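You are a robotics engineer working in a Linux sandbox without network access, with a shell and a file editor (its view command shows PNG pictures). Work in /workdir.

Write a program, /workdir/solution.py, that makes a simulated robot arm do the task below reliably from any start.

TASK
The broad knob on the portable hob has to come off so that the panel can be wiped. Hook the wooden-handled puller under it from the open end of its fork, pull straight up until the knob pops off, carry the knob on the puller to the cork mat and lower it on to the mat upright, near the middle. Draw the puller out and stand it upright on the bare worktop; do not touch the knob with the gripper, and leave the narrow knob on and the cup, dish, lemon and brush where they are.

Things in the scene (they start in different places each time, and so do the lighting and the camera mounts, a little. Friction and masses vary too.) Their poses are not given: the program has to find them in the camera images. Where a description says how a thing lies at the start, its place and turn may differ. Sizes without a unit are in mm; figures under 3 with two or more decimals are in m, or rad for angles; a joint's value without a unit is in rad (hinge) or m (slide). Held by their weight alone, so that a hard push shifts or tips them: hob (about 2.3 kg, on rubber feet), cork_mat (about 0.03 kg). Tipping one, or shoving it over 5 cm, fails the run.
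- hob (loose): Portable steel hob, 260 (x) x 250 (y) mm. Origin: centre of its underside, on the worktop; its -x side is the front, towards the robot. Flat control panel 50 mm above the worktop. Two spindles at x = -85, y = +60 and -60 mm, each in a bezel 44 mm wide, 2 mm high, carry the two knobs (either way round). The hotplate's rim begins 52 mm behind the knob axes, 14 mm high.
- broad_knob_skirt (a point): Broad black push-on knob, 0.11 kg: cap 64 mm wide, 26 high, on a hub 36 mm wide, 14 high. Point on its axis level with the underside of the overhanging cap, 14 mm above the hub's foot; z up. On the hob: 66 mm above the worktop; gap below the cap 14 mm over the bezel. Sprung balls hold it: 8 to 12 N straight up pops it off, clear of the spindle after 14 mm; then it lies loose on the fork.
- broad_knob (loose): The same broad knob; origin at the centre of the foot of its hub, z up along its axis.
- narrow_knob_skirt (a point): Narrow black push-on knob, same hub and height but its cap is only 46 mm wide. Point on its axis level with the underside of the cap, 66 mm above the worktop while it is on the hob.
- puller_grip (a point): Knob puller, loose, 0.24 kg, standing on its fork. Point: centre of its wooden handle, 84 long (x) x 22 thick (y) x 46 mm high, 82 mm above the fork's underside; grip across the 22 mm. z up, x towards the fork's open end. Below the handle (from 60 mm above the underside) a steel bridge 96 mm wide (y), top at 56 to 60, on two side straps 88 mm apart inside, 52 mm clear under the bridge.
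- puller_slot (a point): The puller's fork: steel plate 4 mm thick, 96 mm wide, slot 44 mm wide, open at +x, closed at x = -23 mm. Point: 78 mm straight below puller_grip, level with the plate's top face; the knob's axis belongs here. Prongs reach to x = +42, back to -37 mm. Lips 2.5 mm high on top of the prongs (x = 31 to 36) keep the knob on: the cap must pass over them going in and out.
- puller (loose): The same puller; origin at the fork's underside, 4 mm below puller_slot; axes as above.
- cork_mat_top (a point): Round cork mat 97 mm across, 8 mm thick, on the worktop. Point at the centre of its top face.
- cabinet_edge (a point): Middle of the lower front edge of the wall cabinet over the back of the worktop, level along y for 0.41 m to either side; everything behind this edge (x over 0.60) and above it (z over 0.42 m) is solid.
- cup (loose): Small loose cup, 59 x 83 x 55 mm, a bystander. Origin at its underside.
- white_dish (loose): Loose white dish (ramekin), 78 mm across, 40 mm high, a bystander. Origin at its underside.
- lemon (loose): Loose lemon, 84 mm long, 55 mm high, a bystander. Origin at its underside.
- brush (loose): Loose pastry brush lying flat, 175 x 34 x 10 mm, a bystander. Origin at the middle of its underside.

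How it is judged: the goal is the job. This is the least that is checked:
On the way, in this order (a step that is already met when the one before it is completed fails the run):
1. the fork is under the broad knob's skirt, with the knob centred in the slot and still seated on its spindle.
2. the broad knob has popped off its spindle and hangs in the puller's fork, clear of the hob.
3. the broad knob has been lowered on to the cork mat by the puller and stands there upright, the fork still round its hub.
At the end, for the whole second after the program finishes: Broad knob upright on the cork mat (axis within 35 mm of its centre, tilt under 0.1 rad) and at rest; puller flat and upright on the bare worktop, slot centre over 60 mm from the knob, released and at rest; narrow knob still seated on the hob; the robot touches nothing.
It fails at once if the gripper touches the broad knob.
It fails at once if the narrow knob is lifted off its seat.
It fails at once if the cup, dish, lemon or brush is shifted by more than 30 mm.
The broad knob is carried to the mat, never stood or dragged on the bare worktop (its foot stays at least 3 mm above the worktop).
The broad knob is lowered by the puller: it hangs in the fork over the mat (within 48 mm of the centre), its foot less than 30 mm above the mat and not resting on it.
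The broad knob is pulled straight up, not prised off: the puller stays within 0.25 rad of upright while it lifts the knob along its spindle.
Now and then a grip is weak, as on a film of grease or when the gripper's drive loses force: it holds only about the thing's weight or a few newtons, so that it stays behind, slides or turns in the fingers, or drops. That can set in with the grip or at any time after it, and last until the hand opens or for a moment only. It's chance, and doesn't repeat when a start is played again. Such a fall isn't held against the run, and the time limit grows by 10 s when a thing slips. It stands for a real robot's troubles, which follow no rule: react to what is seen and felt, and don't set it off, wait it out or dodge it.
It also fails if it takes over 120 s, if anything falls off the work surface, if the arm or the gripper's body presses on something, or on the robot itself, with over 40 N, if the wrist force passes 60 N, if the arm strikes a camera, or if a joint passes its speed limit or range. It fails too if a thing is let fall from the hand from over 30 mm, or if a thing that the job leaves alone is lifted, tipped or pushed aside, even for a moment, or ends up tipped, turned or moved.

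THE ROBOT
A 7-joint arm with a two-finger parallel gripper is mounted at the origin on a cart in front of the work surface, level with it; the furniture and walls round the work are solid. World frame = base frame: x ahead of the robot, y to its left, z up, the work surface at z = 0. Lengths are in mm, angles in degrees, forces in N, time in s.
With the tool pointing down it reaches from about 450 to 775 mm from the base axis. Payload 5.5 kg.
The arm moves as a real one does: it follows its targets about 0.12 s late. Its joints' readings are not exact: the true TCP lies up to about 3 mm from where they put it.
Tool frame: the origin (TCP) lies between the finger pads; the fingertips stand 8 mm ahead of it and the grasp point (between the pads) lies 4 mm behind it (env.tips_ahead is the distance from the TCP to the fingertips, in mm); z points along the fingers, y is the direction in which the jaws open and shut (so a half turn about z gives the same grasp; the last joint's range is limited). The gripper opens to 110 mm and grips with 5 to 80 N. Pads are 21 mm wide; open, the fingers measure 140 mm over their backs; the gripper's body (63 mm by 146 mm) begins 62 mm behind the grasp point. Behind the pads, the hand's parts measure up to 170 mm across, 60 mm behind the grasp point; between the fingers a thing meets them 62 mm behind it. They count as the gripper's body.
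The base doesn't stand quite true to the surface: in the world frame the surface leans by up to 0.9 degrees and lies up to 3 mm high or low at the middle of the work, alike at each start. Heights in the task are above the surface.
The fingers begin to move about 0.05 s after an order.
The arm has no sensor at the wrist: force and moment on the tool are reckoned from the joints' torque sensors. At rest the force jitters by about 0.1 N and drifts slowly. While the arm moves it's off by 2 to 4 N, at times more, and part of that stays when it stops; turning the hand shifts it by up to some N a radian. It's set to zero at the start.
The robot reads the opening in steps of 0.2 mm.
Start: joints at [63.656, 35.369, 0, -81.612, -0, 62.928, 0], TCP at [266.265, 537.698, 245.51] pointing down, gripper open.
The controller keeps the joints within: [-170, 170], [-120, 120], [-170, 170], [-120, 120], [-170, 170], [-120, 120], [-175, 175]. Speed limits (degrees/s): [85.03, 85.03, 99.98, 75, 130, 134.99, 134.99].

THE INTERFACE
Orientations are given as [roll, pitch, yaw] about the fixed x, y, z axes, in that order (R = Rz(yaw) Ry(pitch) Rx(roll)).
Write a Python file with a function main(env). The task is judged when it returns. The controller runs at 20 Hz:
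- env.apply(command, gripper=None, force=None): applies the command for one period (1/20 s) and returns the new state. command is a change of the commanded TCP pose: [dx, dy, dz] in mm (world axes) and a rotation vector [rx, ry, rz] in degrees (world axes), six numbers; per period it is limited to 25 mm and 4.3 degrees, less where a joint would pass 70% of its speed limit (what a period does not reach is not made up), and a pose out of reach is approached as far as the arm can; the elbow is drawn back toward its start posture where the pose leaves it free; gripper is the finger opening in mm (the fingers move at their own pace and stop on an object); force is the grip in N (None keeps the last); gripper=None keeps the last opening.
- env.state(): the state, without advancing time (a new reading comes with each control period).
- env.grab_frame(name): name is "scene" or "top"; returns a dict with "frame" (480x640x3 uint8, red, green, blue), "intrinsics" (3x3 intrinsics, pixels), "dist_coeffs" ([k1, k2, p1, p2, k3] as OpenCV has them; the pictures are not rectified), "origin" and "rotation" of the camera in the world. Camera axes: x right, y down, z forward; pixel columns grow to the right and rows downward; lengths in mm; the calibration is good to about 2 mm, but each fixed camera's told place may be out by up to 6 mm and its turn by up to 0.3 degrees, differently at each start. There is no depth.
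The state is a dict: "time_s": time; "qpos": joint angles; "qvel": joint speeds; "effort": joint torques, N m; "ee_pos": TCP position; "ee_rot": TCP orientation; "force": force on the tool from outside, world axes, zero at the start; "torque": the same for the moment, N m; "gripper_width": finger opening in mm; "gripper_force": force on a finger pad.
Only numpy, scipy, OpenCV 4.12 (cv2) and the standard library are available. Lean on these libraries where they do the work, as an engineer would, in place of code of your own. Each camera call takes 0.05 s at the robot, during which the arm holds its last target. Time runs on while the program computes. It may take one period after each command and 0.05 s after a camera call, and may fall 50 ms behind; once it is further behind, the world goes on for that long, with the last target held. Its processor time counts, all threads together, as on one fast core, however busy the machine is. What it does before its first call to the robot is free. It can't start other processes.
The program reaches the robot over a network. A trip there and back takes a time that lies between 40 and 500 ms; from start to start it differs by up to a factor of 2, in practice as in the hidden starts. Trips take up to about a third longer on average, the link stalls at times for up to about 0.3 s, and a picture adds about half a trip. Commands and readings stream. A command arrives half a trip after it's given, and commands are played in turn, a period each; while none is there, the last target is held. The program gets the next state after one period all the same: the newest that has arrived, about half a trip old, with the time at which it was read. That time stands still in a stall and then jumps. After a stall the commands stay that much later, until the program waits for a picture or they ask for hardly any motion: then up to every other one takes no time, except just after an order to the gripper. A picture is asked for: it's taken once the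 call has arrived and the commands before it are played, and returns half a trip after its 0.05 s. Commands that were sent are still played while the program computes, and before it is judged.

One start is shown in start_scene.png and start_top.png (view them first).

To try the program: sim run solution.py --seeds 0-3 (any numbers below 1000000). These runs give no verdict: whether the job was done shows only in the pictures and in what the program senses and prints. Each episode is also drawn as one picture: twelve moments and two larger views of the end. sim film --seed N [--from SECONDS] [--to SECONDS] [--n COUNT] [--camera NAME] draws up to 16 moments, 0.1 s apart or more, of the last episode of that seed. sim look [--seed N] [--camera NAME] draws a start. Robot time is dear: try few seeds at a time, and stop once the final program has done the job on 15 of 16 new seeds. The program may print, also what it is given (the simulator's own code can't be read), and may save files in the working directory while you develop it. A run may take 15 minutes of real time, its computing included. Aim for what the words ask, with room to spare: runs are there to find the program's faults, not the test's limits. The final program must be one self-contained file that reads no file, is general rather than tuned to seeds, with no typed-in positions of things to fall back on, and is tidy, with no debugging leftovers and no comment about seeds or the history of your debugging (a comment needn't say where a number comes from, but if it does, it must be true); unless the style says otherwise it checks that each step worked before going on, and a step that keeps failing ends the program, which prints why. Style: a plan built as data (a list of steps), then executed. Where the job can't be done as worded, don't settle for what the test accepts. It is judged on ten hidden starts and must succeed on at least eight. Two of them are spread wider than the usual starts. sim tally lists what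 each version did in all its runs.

View /workdir/start_scene.png

View /workdir/start_top.png

```bash
cd /workdir; ls -la; sim --help; nproc; python3 -V; python3 -c "import numpy, scipy, cv2; print(numpy.__version__, scipy.__version__, cv2.__version__)"
```

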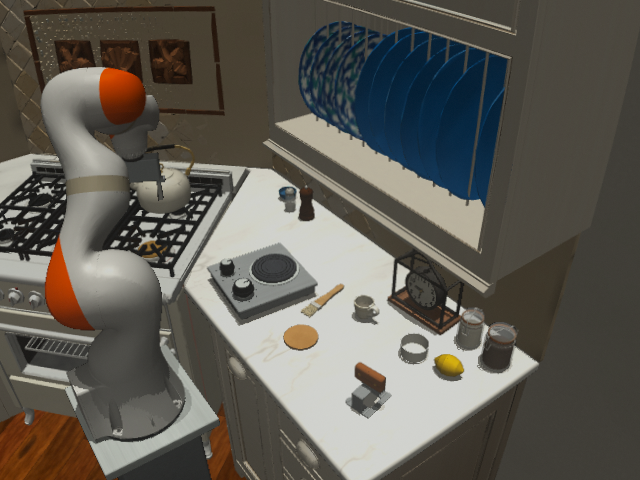

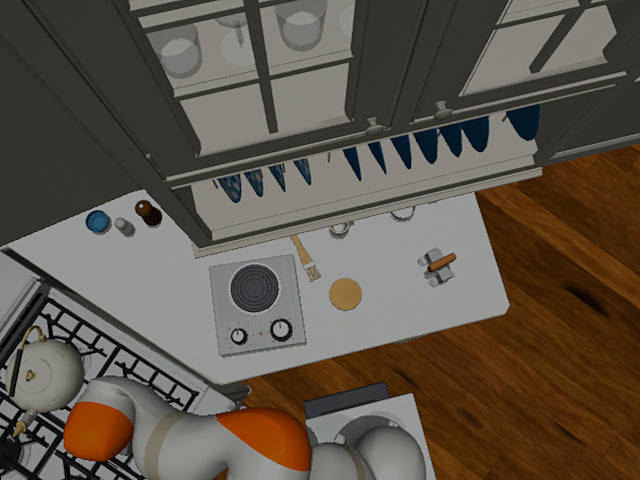

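```text
total 856
drwxr-xr-x  3 agent agent   4096 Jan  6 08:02 .
drwxr-xr-x 23 root  root    4096 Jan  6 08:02 ..
drwxr-xr-x  2 agent agent   4096 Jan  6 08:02 pics
-rw-r--r--  1 agent agent 414840 Jan  1  1970 start_scene.png
-rw-r--r--  1 agent agent 444809 Jan  1  1970 start_top.png
usage: sim [-h] {run,look,film,tally} ...

positional arguments:
  {run,look,film,tally}

options:
  -h, --help            show this help message and exit
4
Python 3.13.15
2.3.5 1.16.1 4.12.0
```

```bash
cd /workdir; for c in run look film tally; do sim $c --help; done; ls pics; sim tally
```

```text
usage: sim run [-h] [--seeds SEEDS] [--film] program

positional arguments:
  program

options:
  -h, --help     show this help message and exit
  --seeds SEEDS
  --film
usage: sim look [-h] [--seed SEED] [--camera CAMERA]

options:
  -h, --help       show this help message and exit
  --seed SEED
  --camera CAMERA
usage: sim film [-h] [--seed SEED] [--from START] [--to STOP] [--n N]
                [--camera CAMERA]

options:
  -h, --help       show this help message and exit
  --seed SEED
  --from START
  --to STOP
  --n N
  --camera CAMERA
usage: sim tally [-h] [program]

positional arguments:
  program

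options:
  -h, --help  show this help message and exit
no runs yet
```

```bash
cd /workdir; mkdir -p data; cat > cap.py <<'E'
import numpy as np, pickle, time, os, hashlib
def main(env):
    s=env.state(); 
    d={n:env.grab_frame(n) for n in ("scene","top")}
    d['scene2']=env.grab_frame('scene'); d['top2']=env.grab_frame('top')
    d['state']=s
    h=hashlib.md5(d['top']['frame'].tobytes()).hexdigest()[:6]
    pickle.dump(d,open(f'/workdir/data/cap_{h}.pkl','wb'))
    print(h, env.state()['time_s'])
    print(s, env.tips_ahead)
    for n in ('scene','top'): print({k:v for k,v in d[n].items() if k!='frame'})
E
time sim run cap.py --seeds 0-1; sim look --seed 2; ls pics data
```

```text
seed 0: ran (3.38 s)
  peaks (forces smoothed over 0.04 s; joint_speed as a share of its limit): {'wrist_N': 0.04, 'joint_speed': 0.0}
  printed:
    4a7446 1.925
    {'time_s': 0.0, 'qpos': array([ 6.36553137e+01,  3.53685336e+01,  5.61305699e-04, -8.16119764e+01,
           -6.96470901e-06,  6.29272311e+01,  5.52778436e-04]), 'qvel': array([-0.03898213, -0.03312181, -0.03652015, -0.01557969,  0.03243226,
            0.05118483,  0.00929173]), 'effort': array([ 1.84333439e-01, -5.99456828e+01, -3.96086241e-01,  2.48066036e+01,
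           -6.32487659e-01, -1.34462319e-02,  2.33426340e-02]), 'ee_pos': array([266.26529199, 537.7029035 , 245.51264331]), 'ee_rot': array([ 1.79999680e+02,  9.22588519e-02, -1.16344779e+02]), 'force': array([0., 0., 0.]), 'torque': array([-0.00292537, -0.00189223, -0.00440021]), 'gripper_force': 0.0, 'gripper_width': 110.594} 8.0
    {'intrinsics': array([[593.98488362,   0.        , 325.21962247],
           [  0.        , 593.98488362, 242.93271219],
           [  0.        ,   0.        ,   1.        ]]), 'dist_coeffs': array([-0.16471828,  0.        ,  0.        ,  0.        ,  0.        ]), 'origin': array([ -154.61081738, -1061.43917573,  1157.77255088]), 'rotation': array([-125.16667326,    1.29363288,  -35.71361331])}
    {'intrinsics': array([[611.20301129,   0.        , 314.01291211],
           [  0.        , 611.20301129, 237.7991094 ],
           [  0.        ,   0.        ,   1.        ]]), 'dist_coeffs': array([0.00087041, 0.        , 0.        , 0.        , 0.        ]), 'origin': array([ 291.02775625,  132.77669705, 1787.05804298]), 'rotation': array([-167.7736398 ,   -0.58016103, -105.73190598])}
seed 1: ran (3.0 s)
  peaks (forces smoothed over 0.04 s; joint_speed as a share of its limit): {'wrist_N': 0.04, 'joint_speed': 0.0}
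  printed:
    6987a2 1.575
    {'time_s': 0.0, 'qpos': array([ 6.36556701e+01,  3.53688602e+01,  6.42852413e-05, -8.16123312e+01,
            9.37116809e-05,  6.29281738e+01, -1.51656588e-04]), 'qvel': array([-0.03292405, -0.01773646,  0.04251924,  0.0202596 ,  0.03763255,
            0.01973868,  0.02116061]), 'effort': array([ 1.87737658e-01, -5.99203521e+01, -3.83908887e-01,  2.48367569e+01,
           -6.09923463e-01, -3.71749859e-03,  2.29460246e-02]), 'ee_pos': array([266.2623231 , 537.69543002, 245.50700588]), 'ee_rot': array([ 1.79999880e+02,  9.06348114e-02, -1.16344169e+02]), 'force': array([0., 0., 0.]), 'torque': array([ 0.00434218, -0.0099347 ,  0.00293928]), 'gripper_force': 0.0, 'gripper_width': 110.594} 8.0
    {'intrinsics': array([[593.98488362,   0.        , 325.21962247],
           [  0.        , 593.98488362, 242.93271219],
           [  0.        ,   0.        ,   1.        ]]), 'dist_coeffs': array([-0.16471828,  0.        ,  0.        ,  0.        ,  0.        ]), 'origin': array([ -138.43818755, -1043.03111844,  1160.26666952]), 'rotation': array([-1.25000590e+02, -1.20107787e-01, -3.52659148e+01])}
    {'intrinsics': array([[611.20301129,   0.        , 314.01291211],
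           [  0.        , 611.20301129, 237.7991094 ],
           [  0.        ,   0.        ,   1.        ]]), 'dist_coeffs': array([0.00087041, 0.        , 0.        , 0.        , 0.        ]), 'origin': array([ 290.80136335,  122.04620863, 1782.67075621]), 'rotation': array([-169.48540894,   -3.90522619,  -91.0851672 ])}
2 run
picture: /workdir/pics/look_1.png
data:
cap_4a7446.pkl
cap_6987a2.pkl

pics:
look_1.png

real	0m32.335s
user	0m0.046s
sys	0m0.004s
```

View /workdir/pics/look_1.png

```bash
cd /workdir; sim run cap.py --seeds 2-11 | grep -A1 printed | grep -v -e printed -e '--'; python3 - <<'E'
import pickle,glob,cv2,numpy as np,os
fs=sorted(glob.glob('data/cap_*.pkl'),key=os.path.getmtime)
print(fs)
for n in('scene','top'):
    ims=[pickle.load(open(f,'rb'))[n]['frame'][:,:,::-1] for f in fs]
    cv2.imwrite(f'pics/all_{n}.png',np.vstack([np.hstack(ims[i:i+3]) for i in range(0,12,3)]))
E
```

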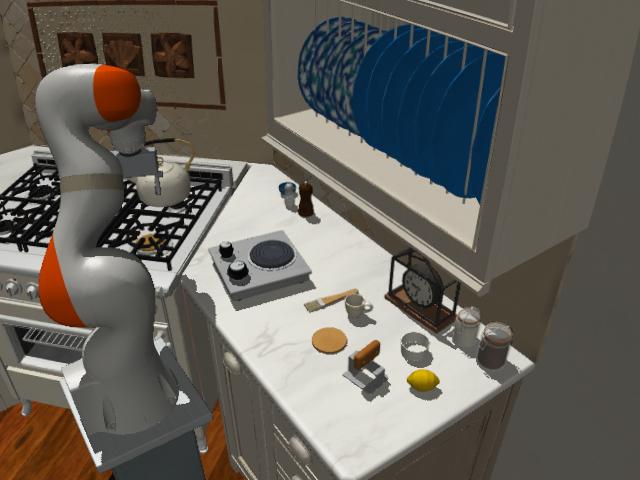

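```text
    767487 1.6917
    fb3281 1.2833
    0b21f7 1.6167
    805dc2 2.0
    5775c8 1.2583
    9e9900 1.3083
    ec9064 2.025
    baa1e2 1.4833
    e714a3 2.15
    5368b5 1.5833
['data/cap_6987a2.pkl', 'data/cap_4a7446.pkl', 'data/cap_767487.pkl', 'data/cap_fb3281.pkl', 'data/cap_805dc2.pkl', 'data/cap_0b21f7.pkl', 'data/cap_5775c8.pkl', 'data/cap_9e9900.pkl', 'data/cap_ec9064.pkl', 'data/cap_baa1e2.pkl', 'data/cap_e714a3.pkl', 'data/cap_5368b5.pkl']
```

View /workdir/pics/all_scene.png

View /workdir/pics/all_top.png

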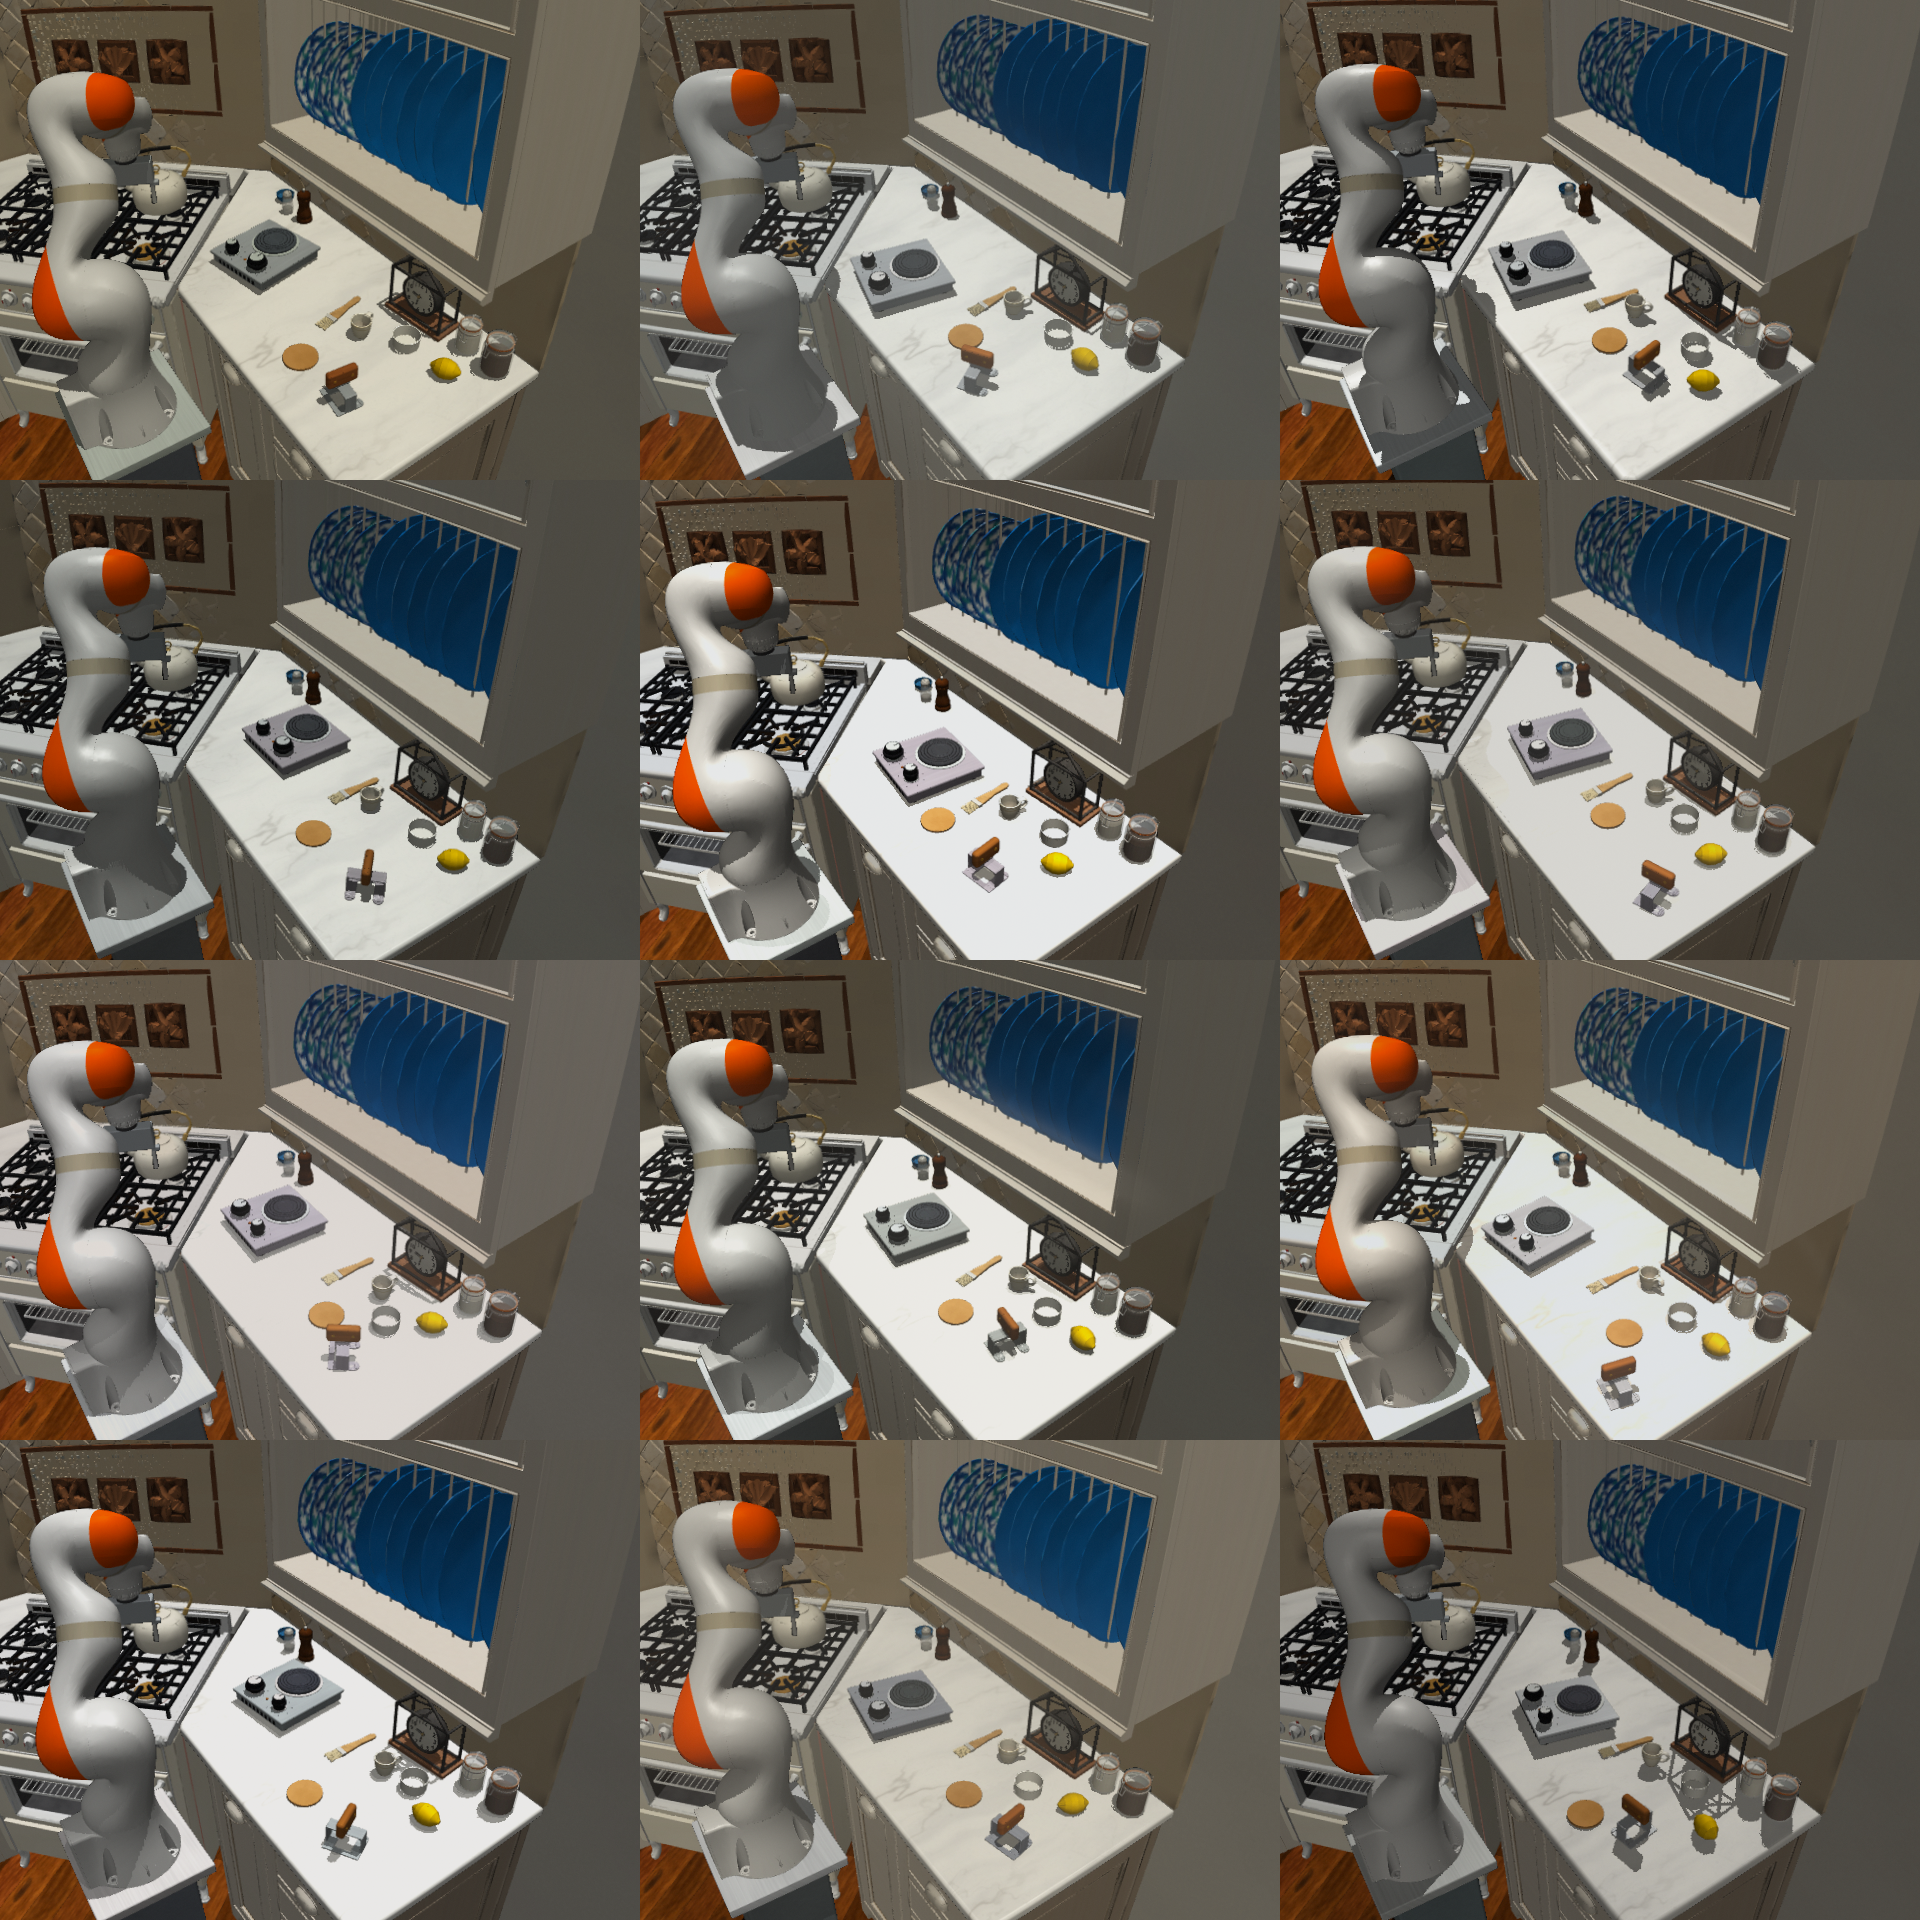

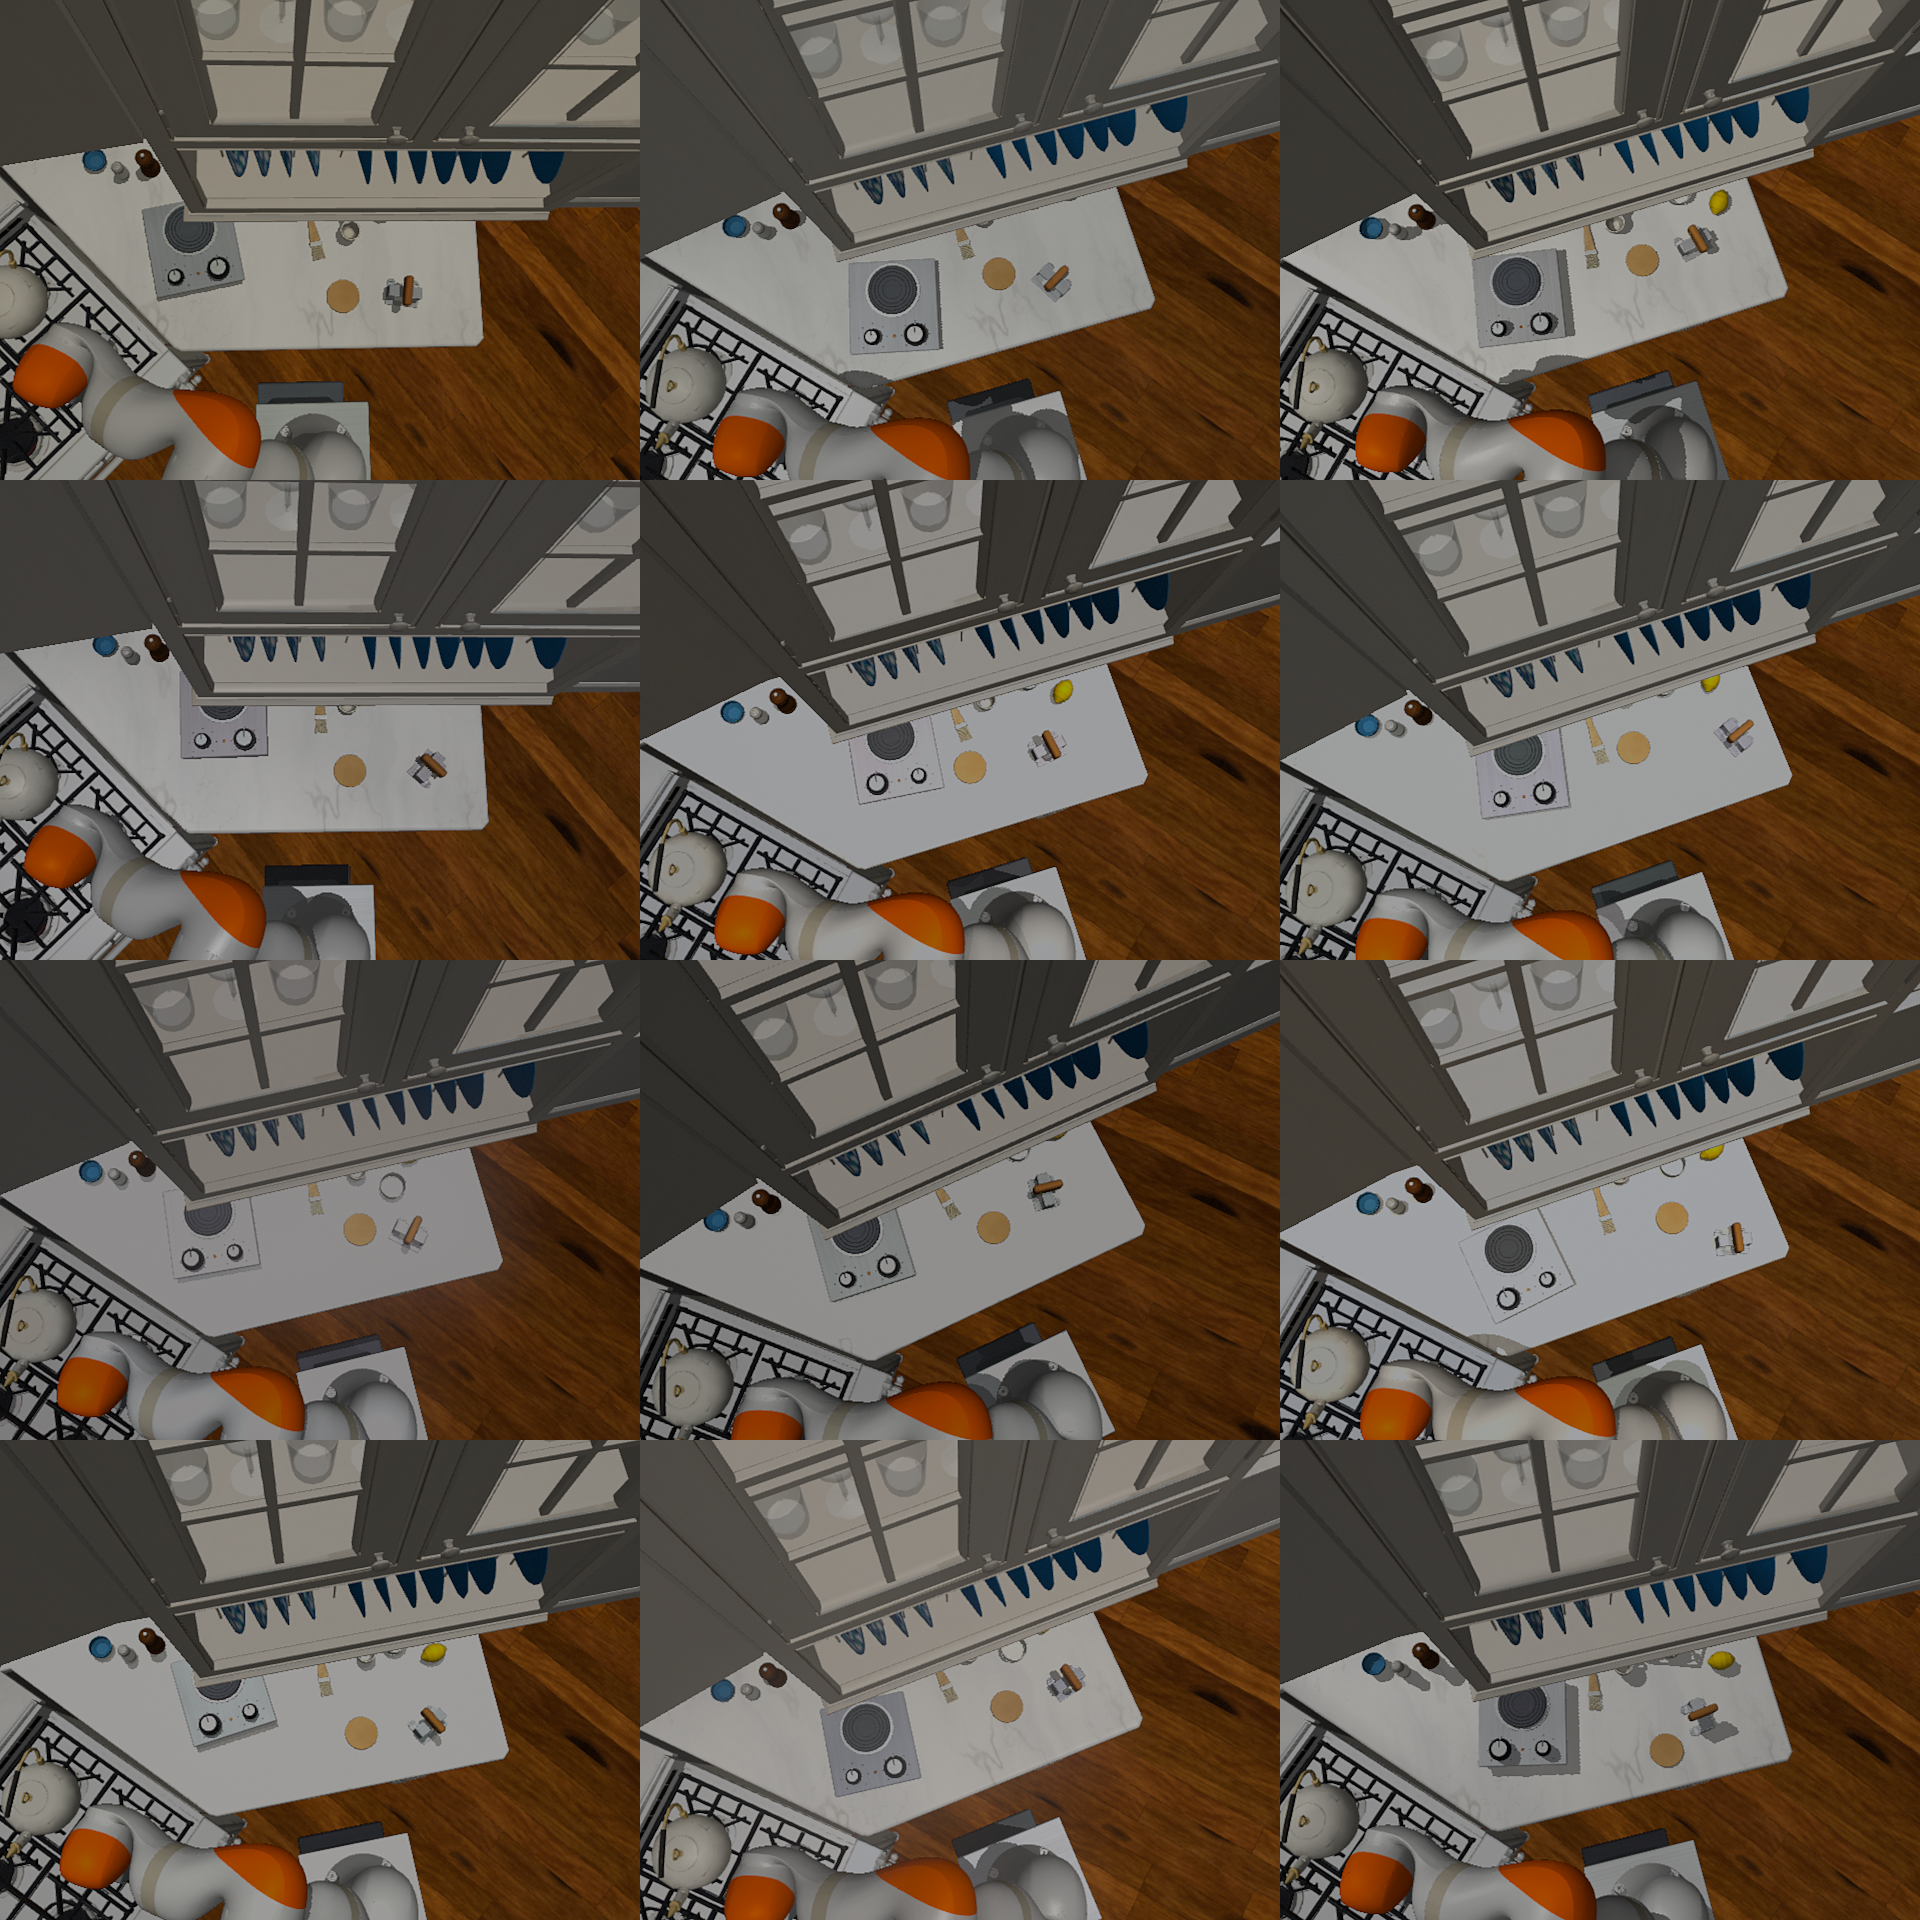

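```bash
cd /workdir; cat > dev.py <<'E'
import pickle,glob,cv2,numpy as np,os
from scipy.spatial.transform import Rotation as Rot
fs=sorted(glob.glob('data/cap_*.pkl'),key=os.path.getmtime)
D=[pickle.load(open(f,'rb')) for f in fs]
def proj(c,P):
    R=Rot.from_euler('xyz',c['rotation'],degrees=True).as_matrix()
    q=(np.asarray(P,float)-c['origin'])@R
    x=q[...,:2]/q[...,2:]; r2=(x**2).sum(-1,keepdims=True)
    x=x*(1+c['dist_coeffs'][0]*r2); K=c['intrinsics']
    return x*K[0,0]+K[:2,2]
def ortho(c,z,x0=250,x1=800,y0=-500,y1=500,s=1.):
    X,Y=np.meshgrid(np.arange(x1,x0,-s),np.arange(y1,y0,-s),indexing='ij')
    uv=proj(c,np.stack([X,Y,np.full_like(X,z)],-1)).astype(np.float32)
    return cv2.remap(c['frame'],uv[...,0],uv[...,1],cv2.INTER_CUBIC)
def crop(c,P,r=40,k=6):
    u,v=np.round(proj(c,P)).astype(int)
    return cv2.resize(c['frame'][v-r:v+r,u-r:u+r,::-1],None,fx=k,fy=k,interpolation=cv2.INTER_CUBIC)
E
python3 - <<'E'
from dev import *
ims=[]
P=[]
for d in D:
    o=ortho(d['top'],95); hsv=cv2.cvtColor(o,cv2.COLOR_RGB2HSV)
    m=((hsv[...,0]>5)&(hsv[...,0]<20)&(hsv[...,1]>150)&(hsv[...,2]>50)).astype(np.uint8); m[:, :600]=0; m[470:]=0; m[:,930:]=0
    n,l,st,c=cv2.connectedComponentsWithStats(m); i=1+np.argmax(st[1:,4]); p=[800-c[i,1],500-c[i,0],50]; print(p, st[i,4])
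    ims.append(np.hstack([crop(d['scene'],p,36,4),crop(d['top'],p,36,4)]))
cv2.imwrite('pics/a.png',np.vstack([np.hstack(ims[i:i+3]) for i in range(0,12,3)]))
ims=[np.hstack([ortho(d['scene'],0),ortho(d['top'],0)])[:,:,::-1] for d in D[:3]]
cv2.imwrite('pics/b.png',np.vstack(ims))
print(np.abs(D[0]['top']['frame'].astype(int)-D[0]['top2']['frame']).std(), D[0]['top']['origin'],D[0]['top2']['origin'])
E
```

View /workdir/pics/a.png

View /workdir/pics/b.png

```text
[np.float64(452.0924635845472), np.float64(-261.20709309689676), 50] 1579
[np.float64(452.73167701863355), np.float64(-227.10000000000002), 50] 1610
[np.float64(534.2454679078883), np.float64(-276.1607055365017), 50] 2041
[np.float64(482.4337811900192), np.float64(-337.16314779270635), 50] 1563
[np.float64(477.7869593285991), np.float64(-243.4351194318915), 50] 1549
[np.float64(473.2077230359521), np.float64(-382.84087882822905), 50] 1502
[np.float64(495.53846153846155), np.float64(-278.69230769230774), 50] 13
[np.float64(539.0177049180328), np.float64(-276.43672131147537), 50] 1525
[np.float64(390.98311218335346), np.float64(-352.81966224366704), 50] 1658
[np.float64(448.8926261319534), np.float64(-286.9560155239327), 50] 1546
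[np.float64(501.7718213058419), np.float64(-332.21512027491406), 50] 1455
[np.float64(475.62046204620464), np.float64(-265.7082508250825), 50] 1515
1.0801439024575734 [ 290.80136335  122.04620863 1782.67075621] [ 290.80136335  122.04620863 1782.67075621]
```

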